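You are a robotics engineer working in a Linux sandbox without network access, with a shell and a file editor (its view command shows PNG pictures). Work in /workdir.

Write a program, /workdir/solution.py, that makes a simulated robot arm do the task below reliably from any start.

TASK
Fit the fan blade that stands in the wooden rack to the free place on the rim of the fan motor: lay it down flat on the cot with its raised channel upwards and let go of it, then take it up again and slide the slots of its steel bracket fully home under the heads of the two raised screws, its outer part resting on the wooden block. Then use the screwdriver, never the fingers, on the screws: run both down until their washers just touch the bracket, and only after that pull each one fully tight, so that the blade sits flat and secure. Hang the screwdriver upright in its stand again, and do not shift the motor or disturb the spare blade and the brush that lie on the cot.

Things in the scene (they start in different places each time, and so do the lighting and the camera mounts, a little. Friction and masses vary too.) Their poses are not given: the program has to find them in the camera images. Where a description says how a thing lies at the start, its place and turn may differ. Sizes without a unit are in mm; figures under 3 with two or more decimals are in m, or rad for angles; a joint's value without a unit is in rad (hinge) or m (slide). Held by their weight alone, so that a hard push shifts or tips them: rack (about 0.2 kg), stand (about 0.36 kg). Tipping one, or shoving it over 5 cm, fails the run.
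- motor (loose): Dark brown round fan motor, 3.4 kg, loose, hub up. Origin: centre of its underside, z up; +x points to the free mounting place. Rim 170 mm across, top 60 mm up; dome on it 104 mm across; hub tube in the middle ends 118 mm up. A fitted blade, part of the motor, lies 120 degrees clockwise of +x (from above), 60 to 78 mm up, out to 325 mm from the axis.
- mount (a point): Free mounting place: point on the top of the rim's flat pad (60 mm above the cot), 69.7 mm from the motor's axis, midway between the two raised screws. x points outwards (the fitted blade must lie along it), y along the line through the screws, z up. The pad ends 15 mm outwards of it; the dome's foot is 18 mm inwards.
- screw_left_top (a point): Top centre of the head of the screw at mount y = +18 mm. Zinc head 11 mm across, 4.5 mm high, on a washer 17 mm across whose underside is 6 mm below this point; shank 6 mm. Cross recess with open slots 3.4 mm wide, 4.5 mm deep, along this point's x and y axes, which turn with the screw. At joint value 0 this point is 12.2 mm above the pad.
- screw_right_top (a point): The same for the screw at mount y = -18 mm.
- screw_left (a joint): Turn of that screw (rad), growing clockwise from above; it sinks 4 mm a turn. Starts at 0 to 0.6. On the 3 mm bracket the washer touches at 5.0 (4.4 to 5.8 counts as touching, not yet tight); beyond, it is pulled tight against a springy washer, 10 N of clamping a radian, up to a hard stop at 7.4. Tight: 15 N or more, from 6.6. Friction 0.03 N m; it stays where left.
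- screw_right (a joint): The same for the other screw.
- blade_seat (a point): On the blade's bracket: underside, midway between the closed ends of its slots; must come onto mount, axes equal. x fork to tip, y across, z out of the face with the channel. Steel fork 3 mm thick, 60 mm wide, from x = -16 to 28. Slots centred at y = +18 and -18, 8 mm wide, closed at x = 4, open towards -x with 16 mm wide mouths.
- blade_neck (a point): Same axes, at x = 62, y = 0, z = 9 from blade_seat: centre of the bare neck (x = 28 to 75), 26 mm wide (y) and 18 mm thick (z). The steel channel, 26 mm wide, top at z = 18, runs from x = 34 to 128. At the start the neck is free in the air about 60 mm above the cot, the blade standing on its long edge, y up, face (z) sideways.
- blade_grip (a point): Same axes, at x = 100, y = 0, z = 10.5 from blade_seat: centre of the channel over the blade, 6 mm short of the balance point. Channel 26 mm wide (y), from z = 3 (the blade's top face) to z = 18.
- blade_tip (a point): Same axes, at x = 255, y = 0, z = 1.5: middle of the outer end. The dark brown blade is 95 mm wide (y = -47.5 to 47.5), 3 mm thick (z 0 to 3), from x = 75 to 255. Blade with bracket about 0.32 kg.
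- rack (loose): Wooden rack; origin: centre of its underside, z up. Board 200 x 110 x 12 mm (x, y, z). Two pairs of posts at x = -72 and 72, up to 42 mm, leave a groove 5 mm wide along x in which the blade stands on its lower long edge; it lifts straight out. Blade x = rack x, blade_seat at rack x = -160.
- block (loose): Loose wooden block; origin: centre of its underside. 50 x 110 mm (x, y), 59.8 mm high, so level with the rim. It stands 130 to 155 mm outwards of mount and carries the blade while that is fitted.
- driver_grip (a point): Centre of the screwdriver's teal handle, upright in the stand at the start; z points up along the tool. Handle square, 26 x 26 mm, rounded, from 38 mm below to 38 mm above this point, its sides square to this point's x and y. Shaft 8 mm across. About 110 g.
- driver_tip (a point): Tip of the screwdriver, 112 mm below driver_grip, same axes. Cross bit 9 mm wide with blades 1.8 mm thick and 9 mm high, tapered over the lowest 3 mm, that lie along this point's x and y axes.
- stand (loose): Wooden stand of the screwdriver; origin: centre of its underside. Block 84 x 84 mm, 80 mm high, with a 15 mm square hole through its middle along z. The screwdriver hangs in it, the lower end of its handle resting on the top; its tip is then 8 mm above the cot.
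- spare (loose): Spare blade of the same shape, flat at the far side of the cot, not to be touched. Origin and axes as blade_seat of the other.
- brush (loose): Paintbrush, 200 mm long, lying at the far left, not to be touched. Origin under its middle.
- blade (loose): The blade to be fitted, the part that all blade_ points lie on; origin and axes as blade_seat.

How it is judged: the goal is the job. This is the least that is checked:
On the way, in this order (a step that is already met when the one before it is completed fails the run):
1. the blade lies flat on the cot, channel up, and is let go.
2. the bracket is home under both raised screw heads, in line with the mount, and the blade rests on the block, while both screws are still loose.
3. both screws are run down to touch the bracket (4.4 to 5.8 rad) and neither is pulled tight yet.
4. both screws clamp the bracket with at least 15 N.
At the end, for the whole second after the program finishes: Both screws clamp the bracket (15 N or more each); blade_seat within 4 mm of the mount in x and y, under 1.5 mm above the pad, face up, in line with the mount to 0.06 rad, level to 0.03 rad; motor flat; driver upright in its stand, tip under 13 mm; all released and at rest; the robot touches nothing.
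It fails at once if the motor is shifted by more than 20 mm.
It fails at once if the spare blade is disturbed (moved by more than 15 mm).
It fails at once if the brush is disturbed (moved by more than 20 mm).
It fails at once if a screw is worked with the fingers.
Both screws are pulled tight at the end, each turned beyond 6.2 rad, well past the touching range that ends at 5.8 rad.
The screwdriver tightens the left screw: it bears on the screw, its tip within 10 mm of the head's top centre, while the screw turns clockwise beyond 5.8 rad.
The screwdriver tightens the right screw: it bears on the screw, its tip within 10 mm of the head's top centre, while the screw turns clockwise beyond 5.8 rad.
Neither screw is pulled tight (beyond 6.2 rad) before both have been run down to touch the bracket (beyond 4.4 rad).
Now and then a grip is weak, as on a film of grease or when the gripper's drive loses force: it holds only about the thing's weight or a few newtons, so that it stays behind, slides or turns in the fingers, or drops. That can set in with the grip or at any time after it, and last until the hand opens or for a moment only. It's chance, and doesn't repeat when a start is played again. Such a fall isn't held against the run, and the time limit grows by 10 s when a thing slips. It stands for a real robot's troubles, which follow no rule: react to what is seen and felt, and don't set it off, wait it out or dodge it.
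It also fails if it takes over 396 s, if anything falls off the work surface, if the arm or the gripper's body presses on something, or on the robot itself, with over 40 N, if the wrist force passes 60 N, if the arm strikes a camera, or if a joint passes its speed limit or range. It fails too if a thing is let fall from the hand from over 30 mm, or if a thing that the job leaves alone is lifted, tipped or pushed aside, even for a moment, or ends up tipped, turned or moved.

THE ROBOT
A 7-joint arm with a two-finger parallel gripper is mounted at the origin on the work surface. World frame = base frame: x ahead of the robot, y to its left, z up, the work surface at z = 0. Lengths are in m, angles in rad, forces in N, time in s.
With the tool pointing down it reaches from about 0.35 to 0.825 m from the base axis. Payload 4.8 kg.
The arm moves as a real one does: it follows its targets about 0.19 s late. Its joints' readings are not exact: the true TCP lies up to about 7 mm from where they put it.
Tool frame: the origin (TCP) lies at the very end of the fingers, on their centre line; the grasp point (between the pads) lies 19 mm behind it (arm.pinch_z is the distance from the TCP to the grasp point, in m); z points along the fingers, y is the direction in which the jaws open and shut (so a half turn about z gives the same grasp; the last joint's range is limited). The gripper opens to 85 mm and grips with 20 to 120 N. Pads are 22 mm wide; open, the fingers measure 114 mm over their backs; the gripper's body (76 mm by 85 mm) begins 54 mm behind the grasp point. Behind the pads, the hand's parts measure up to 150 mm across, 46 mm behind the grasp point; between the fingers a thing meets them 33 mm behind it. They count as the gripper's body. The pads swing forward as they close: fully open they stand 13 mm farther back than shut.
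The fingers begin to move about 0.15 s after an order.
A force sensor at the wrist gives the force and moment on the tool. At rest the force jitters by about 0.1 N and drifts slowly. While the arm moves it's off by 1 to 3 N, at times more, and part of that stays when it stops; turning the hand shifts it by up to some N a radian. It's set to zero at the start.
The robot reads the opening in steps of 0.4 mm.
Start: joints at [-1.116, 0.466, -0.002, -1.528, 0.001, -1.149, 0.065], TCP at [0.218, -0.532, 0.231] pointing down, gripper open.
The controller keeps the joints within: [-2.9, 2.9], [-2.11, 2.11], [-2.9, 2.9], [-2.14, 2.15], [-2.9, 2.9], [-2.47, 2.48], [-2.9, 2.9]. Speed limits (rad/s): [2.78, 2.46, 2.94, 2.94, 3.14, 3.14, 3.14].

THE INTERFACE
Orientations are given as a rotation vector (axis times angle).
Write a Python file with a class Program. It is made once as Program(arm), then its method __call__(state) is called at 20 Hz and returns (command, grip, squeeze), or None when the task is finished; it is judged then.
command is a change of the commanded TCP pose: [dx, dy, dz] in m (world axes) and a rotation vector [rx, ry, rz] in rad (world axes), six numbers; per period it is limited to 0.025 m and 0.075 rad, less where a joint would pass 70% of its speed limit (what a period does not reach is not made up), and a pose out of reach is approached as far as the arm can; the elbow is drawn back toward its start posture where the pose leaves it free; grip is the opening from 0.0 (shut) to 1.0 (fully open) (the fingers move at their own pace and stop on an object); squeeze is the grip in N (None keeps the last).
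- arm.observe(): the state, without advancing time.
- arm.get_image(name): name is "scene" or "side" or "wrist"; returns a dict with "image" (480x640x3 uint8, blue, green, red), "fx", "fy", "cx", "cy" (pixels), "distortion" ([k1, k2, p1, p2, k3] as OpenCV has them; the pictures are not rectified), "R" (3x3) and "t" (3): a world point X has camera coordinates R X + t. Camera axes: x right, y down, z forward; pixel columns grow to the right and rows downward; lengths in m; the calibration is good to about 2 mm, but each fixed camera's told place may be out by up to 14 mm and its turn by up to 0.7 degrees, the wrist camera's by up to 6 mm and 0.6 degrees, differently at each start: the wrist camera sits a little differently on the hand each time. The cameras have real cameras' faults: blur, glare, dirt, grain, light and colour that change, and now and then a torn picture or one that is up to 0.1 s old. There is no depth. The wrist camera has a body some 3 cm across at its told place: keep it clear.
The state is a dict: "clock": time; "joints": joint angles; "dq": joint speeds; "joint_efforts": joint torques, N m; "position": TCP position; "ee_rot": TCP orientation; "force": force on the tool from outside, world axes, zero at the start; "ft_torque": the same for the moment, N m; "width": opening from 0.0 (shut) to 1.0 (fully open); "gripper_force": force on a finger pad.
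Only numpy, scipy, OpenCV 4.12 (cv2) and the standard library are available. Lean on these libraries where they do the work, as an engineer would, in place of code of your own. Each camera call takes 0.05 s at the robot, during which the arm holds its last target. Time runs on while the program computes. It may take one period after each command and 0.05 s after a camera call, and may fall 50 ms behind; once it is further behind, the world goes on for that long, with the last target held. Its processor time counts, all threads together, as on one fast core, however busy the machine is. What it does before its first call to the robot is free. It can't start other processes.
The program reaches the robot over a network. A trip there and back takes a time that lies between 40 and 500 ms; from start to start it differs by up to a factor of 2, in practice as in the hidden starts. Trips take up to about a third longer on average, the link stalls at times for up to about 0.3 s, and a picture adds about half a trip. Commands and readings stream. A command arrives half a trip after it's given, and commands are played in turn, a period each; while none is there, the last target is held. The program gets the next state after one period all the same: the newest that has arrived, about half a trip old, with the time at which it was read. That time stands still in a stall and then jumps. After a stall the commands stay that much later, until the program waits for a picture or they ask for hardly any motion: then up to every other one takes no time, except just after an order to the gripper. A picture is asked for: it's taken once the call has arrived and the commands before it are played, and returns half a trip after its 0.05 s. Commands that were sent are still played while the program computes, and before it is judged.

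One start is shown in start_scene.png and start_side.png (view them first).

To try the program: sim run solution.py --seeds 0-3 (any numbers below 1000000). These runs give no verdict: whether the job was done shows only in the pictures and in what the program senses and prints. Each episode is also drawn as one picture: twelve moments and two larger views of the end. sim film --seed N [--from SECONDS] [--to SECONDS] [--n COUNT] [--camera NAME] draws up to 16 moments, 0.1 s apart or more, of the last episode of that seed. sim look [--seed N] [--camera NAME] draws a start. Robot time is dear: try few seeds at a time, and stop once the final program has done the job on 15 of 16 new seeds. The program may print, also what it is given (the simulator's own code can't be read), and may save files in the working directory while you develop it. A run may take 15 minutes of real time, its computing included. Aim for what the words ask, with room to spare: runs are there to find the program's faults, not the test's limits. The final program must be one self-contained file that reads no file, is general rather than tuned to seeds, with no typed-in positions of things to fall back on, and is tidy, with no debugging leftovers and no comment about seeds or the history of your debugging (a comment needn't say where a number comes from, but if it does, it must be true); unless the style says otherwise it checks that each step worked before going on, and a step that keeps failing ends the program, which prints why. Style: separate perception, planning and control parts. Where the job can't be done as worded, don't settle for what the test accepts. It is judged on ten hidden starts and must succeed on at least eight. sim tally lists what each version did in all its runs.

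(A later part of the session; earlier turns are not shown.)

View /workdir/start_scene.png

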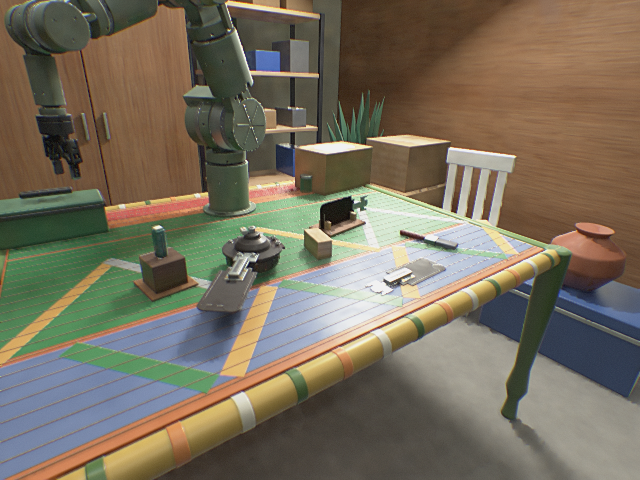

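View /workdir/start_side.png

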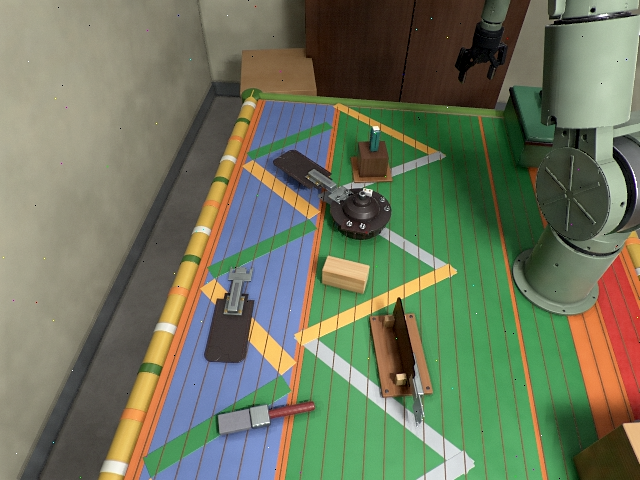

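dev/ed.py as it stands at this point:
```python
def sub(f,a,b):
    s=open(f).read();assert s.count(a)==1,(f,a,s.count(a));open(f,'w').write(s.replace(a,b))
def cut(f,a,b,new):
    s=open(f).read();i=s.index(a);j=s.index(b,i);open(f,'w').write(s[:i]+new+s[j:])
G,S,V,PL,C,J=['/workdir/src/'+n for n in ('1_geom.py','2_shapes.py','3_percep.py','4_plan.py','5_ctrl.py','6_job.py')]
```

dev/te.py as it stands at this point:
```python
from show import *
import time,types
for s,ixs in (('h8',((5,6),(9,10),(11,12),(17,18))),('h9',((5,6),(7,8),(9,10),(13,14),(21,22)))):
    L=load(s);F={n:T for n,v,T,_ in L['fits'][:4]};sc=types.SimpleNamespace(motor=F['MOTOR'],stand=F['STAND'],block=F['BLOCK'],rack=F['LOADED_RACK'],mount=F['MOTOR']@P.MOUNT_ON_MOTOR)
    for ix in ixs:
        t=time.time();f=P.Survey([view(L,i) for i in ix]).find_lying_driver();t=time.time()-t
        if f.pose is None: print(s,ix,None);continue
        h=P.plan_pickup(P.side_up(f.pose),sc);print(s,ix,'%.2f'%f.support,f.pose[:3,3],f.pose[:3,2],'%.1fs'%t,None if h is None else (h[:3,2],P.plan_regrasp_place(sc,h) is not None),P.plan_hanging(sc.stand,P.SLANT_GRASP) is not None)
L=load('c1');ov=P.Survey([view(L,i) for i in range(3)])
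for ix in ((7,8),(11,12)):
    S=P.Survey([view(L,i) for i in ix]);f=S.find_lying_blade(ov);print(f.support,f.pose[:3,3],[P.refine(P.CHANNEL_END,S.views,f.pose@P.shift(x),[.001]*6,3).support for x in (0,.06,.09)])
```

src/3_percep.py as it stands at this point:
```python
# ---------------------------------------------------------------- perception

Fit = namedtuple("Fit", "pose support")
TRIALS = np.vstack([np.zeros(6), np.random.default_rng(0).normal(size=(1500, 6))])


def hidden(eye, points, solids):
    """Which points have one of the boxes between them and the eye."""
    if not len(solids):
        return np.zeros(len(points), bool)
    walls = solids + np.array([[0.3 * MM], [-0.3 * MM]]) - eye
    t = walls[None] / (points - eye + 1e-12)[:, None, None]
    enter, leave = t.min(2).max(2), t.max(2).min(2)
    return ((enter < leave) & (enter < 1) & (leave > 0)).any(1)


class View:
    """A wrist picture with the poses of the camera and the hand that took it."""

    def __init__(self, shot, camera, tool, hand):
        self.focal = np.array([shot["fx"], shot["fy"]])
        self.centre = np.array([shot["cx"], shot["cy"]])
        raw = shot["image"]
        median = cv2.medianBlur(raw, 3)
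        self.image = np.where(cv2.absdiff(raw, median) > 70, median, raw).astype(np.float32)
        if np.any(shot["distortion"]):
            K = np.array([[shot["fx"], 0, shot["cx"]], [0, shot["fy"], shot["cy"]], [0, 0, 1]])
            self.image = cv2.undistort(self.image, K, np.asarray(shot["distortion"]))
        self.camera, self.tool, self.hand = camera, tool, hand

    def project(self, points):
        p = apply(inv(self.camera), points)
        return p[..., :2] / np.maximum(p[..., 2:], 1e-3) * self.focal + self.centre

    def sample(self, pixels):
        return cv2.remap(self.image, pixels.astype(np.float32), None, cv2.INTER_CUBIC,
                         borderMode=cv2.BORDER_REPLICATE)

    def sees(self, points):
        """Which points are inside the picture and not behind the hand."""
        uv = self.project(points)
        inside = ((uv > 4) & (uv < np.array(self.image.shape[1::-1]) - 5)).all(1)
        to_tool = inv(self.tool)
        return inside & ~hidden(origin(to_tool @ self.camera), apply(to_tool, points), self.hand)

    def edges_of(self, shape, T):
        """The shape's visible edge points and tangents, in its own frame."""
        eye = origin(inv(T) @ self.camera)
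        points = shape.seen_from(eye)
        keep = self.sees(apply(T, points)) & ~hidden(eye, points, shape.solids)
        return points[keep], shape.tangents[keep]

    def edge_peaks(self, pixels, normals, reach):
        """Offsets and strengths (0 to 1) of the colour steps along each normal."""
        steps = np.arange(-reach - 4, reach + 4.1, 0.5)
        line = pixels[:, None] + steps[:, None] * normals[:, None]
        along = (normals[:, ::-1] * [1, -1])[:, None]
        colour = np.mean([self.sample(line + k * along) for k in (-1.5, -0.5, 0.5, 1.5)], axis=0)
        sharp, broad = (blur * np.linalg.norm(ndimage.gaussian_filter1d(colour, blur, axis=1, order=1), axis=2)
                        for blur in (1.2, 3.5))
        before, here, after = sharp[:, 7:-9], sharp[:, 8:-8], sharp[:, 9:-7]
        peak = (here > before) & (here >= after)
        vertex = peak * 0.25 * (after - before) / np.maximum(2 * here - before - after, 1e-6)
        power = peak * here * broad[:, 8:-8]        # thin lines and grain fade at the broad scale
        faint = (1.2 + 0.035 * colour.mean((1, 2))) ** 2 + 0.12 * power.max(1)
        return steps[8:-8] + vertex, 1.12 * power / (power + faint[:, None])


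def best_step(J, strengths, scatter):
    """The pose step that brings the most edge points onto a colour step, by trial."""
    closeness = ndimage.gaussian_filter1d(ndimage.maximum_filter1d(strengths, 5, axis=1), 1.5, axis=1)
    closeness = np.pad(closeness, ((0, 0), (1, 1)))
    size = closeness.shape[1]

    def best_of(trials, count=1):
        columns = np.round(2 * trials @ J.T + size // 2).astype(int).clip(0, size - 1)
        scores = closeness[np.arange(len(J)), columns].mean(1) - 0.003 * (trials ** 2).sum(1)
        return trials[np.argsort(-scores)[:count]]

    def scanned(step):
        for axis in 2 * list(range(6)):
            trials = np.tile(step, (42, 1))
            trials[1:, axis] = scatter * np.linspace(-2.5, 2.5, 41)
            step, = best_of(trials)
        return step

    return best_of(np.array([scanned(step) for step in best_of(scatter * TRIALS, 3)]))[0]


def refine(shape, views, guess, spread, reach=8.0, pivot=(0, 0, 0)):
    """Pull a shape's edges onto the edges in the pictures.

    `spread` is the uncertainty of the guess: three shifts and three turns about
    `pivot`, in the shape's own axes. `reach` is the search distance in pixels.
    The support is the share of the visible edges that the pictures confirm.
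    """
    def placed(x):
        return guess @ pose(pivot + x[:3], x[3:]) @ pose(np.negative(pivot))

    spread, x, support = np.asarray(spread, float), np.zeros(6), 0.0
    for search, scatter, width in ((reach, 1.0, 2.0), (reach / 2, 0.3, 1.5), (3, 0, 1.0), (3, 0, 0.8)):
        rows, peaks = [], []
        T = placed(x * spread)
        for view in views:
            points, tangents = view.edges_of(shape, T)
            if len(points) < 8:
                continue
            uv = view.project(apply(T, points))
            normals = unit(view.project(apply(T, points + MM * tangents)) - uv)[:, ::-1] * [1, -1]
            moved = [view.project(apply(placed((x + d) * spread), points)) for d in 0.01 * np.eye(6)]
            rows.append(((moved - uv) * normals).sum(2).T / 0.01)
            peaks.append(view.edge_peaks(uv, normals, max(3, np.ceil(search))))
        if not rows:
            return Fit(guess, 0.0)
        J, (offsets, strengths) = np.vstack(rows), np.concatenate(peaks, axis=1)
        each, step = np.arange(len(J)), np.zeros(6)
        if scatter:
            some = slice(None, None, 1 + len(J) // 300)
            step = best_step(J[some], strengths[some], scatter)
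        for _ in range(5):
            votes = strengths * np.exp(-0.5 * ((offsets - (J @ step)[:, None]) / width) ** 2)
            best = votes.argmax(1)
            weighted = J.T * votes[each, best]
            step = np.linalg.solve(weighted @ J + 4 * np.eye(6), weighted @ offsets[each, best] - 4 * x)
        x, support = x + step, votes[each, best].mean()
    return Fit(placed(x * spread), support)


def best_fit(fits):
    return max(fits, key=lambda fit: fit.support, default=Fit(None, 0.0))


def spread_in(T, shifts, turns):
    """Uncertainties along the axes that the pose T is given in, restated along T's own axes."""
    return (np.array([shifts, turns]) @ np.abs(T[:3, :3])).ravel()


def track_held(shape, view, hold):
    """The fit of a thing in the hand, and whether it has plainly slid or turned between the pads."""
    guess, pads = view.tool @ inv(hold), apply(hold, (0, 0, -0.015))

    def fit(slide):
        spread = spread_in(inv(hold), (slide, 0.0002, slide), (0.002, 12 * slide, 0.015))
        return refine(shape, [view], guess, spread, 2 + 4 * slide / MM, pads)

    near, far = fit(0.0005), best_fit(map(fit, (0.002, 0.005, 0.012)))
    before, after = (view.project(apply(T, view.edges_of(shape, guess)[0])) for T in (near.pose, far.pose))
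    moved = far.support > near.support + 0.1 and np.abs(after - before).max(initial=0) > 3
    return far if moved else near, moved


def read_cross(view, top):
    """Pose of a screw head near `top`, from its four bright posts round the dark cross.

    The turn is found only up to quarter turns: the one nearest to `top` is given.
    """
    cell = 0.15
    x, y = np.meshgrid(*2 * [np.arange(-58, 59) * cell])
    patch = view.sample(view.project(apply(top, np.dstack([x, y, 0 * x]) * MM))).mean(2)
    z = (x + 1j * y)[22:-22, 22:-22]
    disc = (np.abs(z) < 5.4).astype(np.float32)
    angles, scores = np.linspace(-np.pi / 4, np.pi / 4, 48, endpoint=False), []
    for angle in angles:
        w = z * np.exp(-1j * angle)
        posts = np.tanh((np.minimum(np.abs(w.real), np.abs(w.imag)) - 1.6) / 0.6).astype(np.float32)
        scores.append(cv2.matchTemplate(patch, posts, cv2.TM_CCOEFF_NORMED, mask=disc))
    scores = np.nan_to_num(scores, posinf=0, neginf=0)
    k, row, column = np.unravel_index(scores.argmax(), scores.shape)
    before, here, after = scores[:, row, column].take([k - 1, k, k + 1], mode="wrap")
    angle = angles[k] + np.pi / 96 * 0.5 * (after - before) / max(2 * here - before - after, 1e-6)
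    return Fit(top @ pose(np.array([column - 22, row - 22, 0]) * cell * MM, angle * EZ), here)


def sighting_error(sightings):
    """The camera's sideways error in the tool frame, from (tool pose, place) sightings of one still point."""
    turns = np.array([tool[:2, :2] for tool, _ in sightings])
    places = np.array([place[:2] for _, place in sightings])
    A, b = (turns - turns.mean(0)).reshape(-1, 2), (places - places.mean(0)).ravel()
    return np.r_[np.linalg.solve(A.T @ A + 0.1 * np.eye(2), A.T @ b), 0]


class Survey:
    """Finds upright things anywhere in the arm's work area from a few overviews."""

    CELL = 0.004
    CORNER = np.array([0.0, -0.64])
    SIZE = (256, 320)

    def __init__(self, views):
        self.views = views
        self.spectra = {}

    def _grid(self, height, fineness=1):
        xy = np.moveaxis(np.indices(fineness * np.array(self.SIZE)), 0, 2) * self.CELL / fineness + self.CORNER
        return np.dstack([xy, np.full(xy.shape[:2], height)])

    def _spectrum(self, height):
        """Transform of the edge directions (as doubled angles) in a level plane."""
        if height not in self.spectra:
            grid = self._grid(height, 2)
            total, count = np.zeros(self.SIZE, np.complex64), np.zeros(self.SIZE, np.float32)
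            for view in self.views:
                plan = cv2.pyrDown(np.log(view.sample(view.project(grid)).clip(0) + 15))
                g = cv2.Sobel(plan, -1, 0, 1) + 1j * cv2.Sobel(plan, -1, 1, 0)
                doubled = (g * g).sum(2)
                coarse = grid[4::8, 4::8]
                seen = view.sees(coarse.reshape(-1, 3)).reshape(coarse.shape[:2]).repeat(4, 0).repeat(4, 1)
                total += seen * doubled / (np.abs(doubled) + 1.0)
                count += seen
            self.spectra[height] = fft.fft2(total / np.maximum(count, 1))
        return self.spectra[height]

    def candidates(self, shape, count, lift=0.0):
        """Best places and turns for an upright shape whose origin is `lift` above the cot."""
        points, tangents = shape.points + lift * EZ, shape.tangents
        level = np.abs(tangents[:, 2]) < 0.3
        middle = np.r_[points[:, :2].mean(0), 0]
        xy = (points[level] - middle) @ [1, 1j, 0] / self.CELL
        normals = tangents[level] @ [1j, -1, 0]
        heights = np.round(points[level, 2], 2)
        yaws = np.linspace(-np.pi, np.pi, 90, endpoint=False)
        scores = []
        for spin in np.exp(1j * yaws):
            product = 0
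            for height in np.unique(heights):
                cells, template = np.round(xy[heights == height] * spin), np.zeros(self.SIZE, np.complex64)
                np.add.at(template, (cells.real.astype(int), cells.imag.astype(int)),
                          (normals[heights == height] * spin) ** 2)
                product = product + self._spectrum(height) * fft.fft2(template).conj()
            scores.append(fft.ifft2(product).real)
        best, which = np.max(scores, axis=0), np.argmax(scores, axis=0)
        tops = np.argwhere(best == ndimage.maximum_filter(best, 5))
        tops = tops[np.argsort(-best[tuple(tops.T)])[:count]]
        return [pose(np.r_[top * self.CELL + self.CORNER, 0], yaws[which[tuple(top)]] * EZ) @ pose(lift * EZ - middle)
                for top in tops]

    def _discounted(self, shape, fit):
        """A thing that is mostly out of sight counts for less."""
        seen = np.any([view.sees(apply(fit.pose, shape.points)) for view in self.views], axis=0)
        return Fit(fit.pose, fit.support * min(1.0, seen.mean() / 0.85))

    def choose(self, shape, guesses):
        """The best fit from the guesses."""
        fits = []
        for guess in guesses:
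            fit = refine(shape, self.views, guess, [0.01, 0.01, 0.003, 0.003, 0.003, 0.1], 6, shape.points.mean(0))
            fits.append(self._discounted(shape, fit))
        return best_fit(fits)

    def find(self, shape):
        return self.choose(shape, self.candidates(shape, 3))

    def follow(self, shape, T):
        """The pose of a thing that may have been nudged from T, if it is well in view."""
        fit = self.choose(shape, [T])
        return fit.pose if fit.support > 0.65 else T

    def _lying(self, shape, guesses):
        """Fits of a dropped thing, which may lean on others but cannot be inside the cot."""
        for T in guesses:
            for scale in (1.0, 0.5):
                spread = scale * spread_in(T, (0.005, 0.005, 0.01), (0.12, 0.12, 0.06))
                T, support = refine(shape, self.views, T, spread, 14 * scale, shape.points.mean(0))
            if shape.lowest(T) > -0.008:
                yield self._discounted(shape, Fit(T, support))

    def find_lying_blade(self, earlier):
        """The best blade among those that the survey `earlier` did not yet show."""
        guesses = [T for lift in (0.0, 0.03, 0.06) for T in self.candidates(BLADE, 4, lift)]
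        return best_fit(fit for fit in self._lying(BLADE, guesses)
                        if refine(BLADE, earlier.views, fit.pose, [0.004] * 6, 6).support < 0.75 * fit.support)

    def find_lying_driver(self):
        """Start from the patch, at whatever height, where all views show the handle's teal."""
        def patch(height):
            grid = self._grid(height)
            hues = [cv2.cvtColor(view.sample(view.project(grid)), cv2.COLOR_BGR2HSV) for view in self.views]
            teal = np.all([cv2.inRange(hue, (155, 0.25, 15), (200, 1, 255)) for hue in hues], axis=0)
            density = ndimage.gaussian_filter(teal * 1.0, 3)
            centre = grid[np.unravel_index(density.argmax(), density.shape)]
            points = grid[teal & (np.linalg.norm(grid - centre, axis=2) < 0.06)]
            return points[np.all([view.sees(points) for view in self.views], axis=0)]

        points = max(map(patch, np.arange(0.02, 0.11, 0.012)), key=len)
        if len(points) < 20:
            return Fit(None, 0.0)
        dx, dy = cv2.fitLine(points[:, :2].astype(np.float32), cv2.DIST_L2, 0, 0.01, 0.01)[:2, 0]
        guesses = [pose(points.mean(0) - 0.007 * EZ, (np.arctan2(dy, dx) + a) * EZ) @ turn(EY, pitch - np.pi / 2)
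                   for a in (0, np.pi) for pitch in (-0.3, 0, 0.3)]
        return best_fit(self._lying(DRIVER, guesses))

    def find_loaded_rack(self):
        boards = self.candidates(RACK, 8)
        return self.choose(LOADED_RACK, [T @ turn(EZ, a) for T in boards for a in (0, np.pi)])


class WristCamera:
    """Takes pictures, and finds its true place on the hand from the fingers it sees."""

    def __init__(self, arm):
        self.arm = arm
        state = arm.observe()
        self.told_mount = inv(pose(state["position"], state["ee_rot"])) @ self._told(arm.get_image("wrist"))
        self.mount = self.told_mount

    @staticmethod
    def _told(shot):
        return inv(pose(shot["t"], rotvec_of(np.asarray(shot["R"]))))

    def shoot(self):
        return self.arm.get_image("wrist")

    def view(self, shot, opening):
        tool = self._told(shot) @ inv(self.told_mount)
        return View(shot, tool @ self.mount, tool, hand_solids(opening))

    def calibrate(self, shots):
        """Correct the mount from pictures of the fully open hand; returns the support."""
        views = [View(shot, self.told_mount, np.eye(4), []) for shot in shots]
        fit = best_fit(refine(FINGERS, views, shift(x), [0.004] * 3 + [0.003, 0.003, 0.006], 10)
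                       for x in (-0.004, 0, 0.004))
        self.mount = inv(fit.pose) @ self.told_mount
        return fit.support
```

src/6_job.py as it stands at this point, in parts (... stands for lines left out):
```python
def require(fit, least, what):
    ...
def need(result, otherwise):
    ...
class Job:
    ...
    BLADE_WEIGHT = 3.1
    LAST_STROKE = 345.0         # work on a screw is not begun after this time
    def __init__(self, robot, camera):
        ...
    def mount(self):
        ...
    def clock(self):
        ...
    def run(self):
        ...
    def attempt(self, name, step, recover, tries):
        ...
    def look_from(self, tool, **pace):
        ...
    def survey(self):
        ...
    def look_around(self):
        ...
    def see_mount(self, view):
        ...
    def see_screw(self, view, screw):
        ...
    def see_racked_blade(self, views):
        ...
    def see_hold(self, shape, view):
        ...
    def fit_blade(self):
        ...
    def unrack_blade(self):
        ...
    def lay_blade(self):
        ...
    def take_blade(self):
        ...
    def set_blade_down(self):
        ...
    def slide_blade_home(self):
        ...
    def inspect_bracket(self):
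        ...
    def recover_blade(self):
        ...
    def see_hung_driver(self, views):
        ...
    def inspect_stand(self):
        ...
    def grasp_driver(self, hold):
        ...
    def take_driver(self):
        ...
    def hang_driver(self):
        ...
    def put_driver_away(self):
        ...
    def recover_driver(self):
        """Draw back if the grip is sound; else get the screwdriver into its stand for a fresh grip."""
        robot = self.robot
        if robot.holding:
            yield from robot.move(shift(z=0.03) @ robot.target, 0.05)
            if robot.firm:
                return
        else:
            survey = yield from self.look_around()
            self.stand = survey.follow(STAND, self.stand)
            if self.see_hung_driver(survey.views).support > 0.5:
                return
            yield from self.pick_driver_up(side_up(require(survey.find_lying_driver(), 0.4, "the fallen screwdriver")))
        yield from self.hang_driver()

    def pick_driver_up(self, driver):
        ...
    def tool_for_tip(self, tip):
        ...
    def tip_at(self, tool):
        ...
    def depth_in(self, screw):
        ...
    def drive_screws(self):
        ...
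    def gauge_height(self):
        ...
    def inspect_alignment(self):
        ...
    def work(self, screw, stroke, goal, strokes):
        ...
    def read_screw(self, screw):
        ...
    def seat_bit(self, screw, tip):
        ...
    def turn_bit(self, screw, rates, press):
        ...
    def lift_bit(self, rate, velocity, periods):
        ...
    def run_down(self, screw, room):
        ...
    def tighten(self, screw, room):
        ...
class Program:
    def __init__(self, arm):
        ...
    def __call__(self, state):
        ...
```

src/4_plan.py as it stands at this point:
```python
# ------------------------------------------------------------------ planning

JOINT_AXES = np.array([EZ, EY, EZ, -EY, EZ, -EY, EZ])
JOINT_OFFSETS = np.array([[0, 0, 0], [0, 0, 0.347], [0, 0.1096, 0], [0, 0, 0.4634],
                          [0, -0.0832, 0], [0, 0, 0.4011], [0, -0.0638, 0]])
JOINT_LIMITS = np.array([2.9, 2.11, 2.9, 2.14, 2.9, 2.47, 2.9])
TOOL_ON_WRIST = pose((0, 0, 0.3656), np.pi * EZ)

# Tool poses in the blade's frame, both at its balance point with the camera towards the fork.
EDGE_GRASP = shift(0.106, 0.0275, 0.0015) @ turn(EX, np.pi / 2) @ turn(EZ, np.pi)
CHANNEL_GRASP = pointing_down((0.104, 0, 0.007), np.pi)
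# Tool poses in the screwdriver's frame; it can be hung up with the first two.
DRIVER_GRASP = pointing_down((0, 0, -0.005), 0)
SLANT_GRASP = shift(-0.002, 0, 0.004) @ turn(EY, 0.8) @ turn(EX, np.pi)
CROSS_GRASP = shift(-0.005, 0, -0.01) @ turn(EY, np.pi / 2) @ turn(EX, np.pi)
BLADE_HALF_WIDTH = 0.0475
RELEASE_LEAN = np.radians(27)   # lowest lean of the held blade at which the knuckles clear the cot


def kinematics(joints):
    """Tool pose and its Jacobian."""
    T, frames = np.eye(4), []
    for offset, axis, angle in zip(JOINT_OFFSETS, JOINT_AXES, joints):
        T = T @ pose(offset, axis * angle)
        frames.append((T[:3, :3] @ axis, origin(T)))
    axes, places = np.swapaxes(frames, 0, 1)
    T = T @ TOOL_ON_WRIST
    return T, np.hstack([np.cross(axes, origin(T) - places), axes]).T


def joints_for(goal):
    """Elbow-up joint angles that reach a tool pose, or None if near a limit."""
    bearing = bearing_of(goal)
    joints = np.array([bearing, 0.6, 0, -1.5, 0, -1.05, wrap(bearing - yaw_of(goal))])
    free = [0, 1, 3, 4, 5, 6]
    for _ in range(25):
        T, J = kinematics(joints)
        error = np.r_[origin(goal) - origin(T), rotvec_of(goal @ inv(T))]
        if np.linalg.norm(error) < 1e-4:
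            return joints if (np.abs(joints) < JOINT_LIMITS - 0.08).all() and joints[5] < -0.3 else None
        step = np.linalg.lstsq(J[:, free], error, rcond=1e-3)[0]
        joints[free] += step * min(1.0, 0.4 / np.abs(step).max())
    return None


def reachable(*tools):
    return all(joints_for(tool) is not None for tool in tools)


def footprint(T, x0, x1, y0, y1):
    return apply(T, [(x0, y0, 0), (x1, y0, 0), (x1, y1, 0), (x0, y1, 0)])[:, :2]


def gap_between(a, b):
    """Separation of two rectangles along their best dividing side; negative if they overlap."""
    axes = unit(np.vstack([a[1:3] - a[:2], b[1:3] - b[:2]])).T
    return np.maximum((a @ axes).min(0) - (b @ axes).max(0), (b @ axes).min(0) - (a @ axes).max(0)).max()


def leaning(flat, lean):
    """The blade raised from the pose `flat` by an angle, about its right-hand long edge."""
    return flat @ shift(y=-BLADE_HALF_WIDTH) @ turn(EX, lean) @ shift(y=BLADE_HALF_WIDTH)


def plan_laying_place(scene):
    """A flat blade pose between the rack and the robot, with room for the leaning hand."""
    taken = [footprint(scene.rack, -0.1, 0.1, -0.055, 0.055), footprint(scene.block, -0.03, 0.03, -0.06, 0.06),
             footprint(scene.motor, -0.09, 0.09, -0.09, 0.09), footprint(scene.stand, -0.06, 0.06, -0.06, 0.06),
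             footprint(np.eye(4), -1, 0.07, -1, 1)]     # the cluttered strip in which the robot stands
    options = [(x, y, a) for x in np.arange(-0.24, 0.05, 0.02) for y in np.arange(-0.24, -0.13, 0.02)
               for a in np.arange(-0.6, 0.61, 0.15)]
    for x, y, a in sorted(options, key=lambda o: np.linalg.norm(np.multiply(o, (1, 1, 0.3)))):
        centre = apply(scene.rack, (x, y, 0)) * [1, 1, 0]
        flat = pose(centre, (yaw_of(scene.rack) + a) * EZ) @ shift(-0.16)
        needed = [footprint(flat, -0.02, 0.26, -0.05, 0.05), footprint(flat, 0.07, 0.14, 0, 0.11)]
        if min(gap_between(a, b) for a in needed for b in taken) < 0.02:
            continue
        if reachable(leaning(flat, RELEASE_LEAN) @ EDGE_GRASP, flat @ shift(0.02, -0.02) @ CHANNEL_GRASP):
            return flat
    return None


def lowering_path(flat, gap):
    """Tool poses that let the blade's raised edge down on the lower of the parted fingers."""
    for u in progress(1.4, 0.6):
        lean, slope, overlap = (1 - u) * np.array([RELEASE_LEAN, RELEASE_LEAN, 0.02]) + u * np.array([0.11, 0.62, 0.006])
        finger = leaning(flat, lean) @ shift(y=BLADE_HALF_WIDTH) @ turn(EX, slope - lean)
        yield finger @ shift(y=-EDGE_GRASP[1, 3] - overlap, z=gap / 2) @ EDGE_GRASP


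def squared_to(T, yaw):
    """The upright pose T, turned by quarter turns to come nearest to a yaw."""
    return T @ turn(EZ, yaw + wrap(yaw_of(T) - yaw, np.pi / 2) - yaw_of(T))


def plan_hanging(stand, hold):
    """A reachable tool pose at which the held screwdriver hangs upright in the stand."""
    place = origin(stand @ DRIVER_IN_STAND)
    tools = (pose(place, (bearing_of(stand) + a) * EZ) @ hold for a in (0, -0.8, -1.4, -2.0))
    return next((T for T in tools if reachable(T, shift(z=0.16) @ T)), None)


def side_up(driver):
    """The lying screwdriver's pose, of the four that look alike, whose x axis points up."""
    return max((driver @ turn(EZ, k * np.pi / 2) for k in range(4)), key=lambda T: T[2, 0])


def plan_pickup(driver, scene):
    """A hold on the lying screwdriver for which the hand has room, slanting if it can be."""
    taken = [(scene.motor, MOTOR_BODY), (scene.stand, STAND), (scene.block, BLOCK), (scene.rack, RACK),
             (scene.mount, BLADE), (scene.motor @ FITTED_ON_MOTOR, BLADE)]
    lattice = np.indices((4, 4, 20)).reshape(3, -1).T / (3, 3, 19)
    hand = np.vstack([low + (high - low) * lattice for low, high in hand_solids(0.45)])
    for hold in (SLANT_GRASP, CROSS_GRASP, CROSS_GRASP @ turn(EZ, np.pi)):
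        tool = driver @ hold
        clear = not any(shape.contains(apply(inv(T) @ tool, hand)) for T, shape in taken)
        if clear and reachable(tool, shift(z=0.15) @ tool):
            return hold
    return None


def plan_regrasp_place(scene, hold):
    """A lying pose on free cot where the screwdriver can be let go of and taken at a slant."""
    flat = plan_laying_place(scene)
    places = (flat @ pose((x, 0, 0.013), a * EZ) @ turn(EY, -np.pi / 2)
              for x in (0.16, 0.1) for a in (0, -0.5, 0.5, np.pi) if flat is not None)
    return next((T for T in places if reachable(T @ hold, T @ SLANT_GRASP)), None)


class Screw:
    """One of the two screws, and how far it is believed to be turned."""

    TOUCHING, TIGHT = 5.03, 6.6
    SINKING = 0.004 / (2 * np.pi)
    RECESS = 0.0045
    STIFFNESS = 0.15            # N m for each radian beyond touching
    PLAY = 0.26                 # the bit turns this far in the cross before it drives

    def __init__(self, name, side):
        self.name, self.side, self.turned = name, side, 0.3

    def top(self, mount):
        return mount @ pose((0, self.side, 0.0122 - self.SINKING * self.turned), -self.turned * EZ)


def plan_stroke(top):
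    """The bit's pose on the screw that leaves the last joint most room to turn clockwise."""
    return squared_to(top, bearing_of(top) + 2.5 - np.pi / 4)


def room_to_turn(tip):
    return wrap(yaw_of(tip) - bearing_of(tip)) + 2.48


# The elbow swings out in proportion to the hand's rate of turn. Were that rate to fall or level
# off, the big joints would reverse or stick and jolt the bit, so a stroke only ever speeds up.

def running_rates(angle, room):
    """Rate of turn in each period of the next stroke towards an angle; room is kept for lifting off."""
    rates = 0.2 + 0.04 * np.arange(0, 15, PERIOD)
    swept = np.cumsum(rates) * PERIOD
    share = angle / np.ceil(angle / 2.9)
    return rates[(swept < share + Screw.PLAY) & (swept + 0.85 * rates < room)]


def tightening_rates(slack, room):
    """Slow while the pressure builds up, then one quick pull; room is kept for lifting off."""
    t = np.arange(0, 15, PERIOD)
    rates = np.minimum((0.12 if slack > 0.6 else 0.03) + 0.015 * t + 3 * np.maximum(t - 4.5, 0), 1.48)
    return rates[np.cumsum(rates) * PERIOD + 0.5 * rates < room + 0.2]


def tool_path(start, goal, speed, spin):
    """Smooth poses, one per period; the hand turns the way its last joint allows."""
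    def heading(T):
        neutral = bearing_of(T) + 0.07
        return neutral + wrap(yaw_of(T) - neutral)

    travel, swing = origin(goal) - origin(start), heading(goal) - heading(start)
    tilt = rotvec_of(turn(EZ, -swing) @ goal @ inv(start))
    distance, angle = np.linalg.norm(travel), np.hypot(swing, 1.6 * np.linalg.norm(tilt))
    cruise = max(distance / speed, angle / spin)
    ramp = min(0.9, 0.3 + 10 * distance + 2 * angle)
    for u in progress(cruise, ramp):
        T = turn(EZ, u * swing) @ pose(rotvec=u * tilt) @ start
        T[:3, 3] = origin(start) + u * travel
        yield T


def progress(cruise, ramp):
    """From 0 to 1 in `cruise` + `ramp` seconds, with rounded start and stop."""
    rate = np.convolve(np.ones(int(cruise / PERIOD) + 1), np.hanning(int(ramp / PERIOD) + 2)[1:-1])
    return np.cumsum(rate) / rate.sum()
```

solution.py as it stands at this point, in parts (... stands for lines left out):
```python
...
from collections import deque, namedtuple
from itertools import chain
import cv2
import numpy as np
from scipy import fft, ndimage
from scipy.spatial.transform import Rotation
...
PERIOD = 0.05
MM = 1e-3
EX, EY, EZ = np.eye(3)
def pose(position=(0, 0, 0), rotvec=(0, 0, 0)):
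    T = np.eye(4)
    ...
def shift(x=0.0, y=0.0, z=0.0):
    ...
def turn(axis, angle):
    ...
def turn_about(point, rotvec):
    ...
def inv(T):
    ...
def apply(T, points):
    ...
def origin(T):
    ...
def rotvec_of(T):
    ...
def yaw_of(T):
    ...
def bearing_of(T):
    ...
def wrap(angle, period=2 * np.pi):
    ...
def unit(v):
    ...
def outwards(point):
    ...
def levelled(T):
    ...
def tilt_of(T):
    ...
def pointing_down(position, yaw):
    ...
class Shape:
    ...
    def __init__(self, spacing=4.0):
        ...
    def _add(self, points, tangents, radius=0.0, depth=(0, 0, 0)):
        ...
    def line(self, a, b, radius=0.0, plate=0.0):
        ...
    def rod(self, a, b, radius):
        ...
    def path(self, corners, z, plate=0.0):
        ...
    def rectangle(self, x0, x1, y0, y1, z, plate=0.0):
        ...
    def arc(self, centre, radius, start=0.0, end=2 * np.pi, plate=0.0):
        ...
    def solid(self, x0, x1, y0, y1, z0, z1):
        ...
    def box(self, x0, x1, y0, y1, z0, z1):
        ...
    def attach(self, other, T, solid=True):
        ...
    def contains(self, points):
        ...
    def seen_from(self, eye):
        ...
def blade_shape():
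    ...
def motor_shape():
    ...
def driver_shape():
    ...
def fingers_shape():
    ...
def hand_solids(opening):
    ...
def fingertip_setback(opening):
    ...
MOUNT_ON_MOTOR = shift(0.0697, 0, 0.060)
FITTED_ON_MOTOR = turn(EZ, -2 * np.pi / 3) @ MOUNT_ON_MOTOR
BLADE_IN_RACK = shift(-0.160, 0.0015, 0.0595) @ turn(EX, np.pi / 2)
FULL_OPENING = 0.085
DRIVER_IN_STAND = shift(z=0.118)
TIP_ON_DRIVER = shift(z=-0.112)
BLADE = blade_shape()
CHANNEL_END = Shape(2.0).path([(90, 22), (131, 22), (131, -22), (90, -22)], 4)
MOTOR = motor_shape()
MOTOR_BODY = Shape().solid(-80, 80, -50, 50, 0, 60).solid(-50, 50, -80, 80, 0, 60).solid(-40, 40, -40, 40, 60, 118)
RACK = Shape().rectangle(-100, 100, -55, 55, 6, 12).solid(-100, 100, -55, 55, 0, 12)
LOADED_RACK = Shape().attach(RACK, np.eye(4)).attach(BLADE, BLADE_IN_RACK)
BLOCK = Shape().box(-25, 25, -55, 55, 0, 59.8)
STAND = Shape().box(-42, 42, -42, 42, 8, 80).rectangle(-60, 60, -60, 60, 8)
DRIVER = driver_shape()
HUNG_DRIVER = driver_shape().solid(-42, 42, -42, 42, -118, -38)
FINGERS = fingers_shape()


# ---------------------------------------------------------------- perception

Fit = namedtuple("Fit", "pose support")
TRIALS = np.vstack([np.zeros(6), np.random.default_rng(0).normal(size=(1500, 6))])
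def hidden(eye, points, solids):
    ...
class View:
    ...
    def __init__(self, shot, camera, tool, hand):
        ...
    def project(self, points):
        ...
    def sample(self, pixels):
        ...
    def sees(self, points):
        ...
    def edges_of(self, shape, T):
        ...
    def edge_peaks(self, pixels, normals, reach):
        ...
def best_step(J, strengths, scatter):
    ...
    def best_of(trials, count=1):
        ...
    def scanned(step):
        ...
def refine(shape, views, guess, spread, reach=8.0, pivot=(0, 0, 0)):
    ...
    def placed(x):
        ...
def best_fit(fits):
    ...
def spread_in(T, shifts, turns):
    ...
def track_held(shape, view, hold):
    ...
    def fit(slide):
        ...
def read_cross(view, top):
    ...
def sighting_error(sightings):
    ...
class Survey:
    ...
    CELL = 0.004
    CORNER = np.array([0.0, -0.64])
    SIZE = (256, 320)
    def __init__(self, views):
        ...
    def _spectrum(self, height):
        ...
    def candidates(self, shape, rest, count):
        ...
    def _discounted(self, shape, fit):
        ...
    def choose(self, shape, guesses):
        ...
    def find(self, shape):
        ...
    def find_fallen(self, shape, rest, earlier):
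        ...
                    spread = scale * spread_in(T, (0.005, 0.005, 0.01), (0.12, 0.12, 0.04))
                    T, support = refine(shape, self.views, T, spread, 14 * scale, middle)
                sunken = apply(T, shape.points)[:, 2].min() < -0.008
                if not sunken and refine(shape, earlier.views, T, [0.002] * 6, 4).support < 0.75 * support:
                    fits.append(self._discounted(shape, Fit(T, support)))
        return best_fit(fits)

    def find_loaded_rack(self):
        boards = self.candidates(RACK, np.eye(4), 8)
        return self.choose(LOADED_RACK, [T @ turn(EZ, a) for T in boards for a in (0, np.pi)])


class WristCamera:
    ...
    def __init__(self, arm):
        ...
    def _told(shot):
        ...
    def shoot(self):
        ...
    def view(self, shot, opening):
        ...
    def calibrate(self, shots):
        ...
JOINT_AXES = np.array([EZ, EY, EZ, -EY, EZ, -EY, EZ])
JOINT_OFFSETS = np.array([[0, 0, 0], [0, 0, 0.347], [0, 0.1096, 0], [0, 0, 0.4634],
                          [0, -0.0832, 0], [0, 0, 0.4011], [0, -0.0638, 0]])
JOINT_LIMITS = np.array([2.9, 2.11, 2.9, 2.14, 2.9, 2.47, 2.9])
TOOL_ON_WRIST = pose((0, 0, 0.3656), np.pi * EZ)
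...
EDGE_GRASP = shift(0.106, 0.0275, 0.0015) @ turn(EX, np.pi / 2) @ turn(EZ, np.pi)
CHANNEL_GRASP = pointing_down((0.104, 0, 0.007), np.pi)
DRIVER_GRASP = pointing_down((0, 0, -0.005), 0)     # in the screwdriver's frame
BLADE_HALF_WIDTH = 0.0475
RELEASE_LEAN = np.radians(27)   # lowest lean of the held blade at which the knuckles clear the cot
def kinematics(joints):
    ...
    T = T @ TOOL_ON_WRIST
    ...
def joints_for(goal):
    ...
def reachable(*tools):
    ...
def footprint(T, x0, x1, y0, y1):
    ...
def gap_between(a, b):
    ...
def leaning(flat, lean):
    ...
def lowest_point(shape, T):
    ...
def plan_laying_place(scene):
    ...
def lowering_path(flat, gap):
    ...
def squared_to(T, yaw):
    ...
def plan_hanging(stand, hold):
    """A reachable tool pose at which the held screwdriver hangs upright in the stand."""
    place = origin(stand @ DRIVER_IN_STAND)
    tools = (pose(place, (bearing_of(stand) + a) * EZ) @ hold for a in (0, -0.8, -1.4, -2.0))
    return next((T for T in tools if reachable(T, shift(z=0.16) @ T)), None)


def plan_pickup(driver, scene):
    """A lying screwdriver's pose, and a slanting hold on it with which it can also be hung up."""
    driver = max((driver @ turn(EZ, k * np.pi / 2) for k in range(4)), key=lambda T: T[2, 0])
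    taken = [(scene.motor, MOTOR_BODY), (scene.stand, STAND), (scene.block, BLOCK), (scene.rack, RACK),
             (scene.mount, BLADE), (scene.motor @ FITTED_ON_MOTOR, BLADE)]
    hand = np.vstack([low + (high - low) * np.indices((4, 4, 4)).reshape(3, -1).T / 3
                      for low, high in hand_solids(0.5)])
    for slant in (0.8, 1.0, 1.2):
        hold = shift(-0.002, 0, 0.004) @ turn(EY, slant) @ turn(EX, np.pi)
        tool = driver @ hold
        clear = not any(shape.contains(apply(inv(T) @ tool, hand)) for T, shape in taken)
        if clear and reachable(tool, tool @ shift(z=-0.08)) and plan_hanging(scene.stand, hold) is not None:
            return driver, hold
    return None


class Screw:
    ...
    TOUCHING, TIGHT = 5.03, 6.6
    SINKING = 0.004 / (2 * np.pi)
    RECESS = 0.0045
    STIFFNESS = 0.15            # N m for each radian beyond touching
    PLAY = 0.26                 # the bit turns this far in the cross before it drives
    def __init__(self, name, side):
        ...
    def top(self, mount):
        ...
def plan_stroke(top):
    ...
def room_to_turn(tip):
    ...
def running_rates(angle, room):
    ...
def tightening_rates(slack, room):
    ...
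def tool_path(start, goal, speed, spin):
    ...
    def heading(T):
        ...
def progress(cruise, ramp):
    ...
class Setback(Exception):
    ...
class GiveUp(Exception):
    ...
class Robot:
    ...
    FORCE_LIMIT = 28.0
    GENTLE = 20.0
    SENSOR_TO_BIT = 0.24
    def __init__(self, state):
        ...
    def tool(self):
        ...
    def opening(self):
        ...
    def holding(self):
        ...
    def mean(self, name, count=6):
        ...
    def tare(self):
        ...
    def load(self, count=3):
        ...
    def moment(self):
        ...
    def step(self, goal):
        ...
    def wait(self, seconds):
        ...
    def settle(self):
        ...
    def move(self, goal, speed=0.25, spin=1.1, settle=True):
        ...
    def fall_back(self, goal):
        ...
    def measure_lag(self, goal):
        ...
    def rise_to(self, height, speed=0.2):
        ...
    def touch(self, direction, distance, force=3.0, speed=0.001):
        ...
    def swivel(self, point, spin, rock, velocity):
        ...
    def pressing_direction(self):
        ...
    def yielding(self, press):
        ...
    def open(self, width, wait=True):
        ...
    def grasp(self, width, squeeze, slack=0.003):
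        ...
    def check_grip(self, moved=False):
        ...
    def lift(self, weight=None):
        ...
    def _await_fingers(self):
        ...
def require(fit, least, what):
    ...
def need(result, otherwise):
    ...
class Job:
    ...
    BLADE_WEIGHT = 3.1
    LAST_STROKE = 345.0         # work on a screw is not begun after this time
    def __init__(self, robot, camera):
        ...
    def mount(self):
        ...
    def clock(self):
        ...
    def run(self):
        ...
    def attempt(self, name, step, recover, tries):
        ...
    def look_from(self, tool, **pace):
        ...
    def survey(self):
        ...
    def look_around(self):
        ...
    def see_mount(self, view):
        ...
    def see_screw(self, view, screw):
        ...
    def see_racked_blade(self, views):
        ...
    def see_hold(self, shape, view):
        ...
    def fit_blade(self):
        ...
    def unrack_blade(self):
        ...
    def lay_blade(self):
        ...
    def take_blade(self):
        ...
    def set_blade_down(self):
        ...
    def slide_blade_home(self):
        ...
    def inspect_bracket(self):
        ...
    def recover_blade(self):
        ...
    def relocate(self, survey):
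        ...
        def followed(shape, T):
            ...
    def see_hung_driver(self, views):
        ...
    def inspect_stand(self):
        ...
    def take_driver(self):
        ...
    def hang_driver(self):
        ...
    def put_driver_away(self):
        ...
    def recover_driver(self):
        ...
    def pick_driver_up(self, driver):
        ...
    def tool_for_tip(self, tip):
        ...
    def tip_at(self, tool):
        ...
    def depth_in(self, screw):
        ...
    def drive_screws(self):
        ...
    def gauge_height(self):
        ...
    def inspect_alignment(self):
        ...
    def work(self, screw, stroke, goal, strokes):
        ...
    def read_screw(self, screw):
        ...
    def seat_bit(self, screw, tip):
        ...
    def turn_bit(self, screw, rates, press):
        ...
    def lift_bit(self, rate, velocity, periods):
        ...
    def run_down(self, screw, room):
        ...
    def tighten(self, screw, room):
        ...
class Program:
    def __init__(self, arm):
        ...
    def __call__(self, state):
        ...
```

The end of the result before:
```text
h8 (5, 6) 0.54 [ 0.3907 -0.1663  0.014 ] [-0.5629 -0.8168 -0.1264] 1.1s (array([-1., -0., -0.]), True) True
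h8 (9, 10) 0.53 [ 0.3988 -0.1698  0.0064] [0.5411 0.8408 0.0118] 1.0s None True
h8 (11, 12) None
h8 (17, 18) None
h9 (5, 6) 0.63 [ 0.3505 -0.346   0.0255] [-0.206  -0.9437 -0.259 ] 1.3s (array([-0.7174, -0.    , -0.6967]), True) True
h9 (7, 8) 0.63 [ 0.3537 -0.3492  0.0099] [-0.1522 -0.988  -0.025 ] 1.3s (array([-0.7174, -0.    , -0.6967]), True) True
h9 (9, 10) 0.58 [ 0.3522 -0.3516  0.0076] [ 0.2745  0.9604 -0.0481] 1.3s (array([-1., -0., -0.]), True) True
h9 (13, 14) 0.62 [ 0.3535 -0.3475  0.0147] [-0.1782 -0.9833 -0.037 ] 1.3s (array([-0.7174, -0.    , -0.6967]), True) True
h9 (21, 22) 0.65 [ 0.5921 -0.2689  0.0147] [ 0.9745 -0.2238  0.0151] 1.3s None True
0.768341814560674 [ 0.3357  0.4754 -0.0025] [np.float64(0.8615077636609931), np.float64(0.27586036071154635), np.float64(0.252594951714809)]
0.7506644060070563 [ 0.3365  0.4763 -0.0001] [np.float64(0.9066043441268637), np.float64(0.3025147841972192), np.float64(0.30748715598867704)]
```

```bash
cd /workdir && python3 - <<'E'
import sys;sys.path.insert(0,'dev')
from ed import *
sub(S,"FINGERS = fingers_shape()",'''DRIVER_OUTLINE = (Shape(2.0).rod((0, 0, -34), (0, 0, 34), 13).rod((0, 0, -42), (0, 0, -108), 4)
                  .line((7, -10, -38), (7, 10, -38)).line((0, -9, 40.5), (0, 9, 40.5)))    # lying, x up, from afar
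FINGERS = fingers_shape()''')
cut(V,"        guesses = [pose(points.mean(0)","    def find_loaded",'''        x, y, z = points.mean(0)
        guesses = [pose((x, y, height), (np.arctan2(dy, dx) + a) * EZ) @ turn(EY, pitch - np.pi / 2)
                   for a in (0, np.pi) for height, pitch in ((0.013, 0), (z, -0.3), (z, 0), (z, 0.3))]
        return best_fit(self._lying(DRIVER_OUTLINE, guesses, (0, 0, 0)))

''')
sub(V,"def _lying(self, shape, guesses)","def _lying(self, shape, guesses, pivot)")
sub(V,"14 * scale, shape.points.mean(0))","14 * scale, pivot)")
sub(V,"self._lying(BLADE, guesses)","self._lying(BLADE, guesses, (0.1, 0, 0))")
sub(J,'side_up(require(survey.find_lying_driver(), 0.4, "the fallen screwdriver"))','require(survey.find_lying_driver(), 0.4, "the fallen screwdriver")')
cut(PL,"def side_up","def plan_pickup","")
E
cat src/[1-9]*.py > dev/P.py; cd dev; python3 te.py
```

```text
Traceback (most recent call last):
  File "/workdir/dev/te.py", line 8, in <module>
    h=P.plan_pickup(P.side_up(f.pose),sc);print(s,ix,'%.2f'%f.support,f.pose[:3,3],f.pose[:3,2],'%.1fs'%t,None if h is None else (h[:3,2],P.plan_regrasp_place(sc,h) is not None),P.plan_hanging(sc.stand,P.SLANT_GRASP) is not None)
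                    ^^^^^^^^^
AttributeError: module 'P' has no attribute 'side_up'
```

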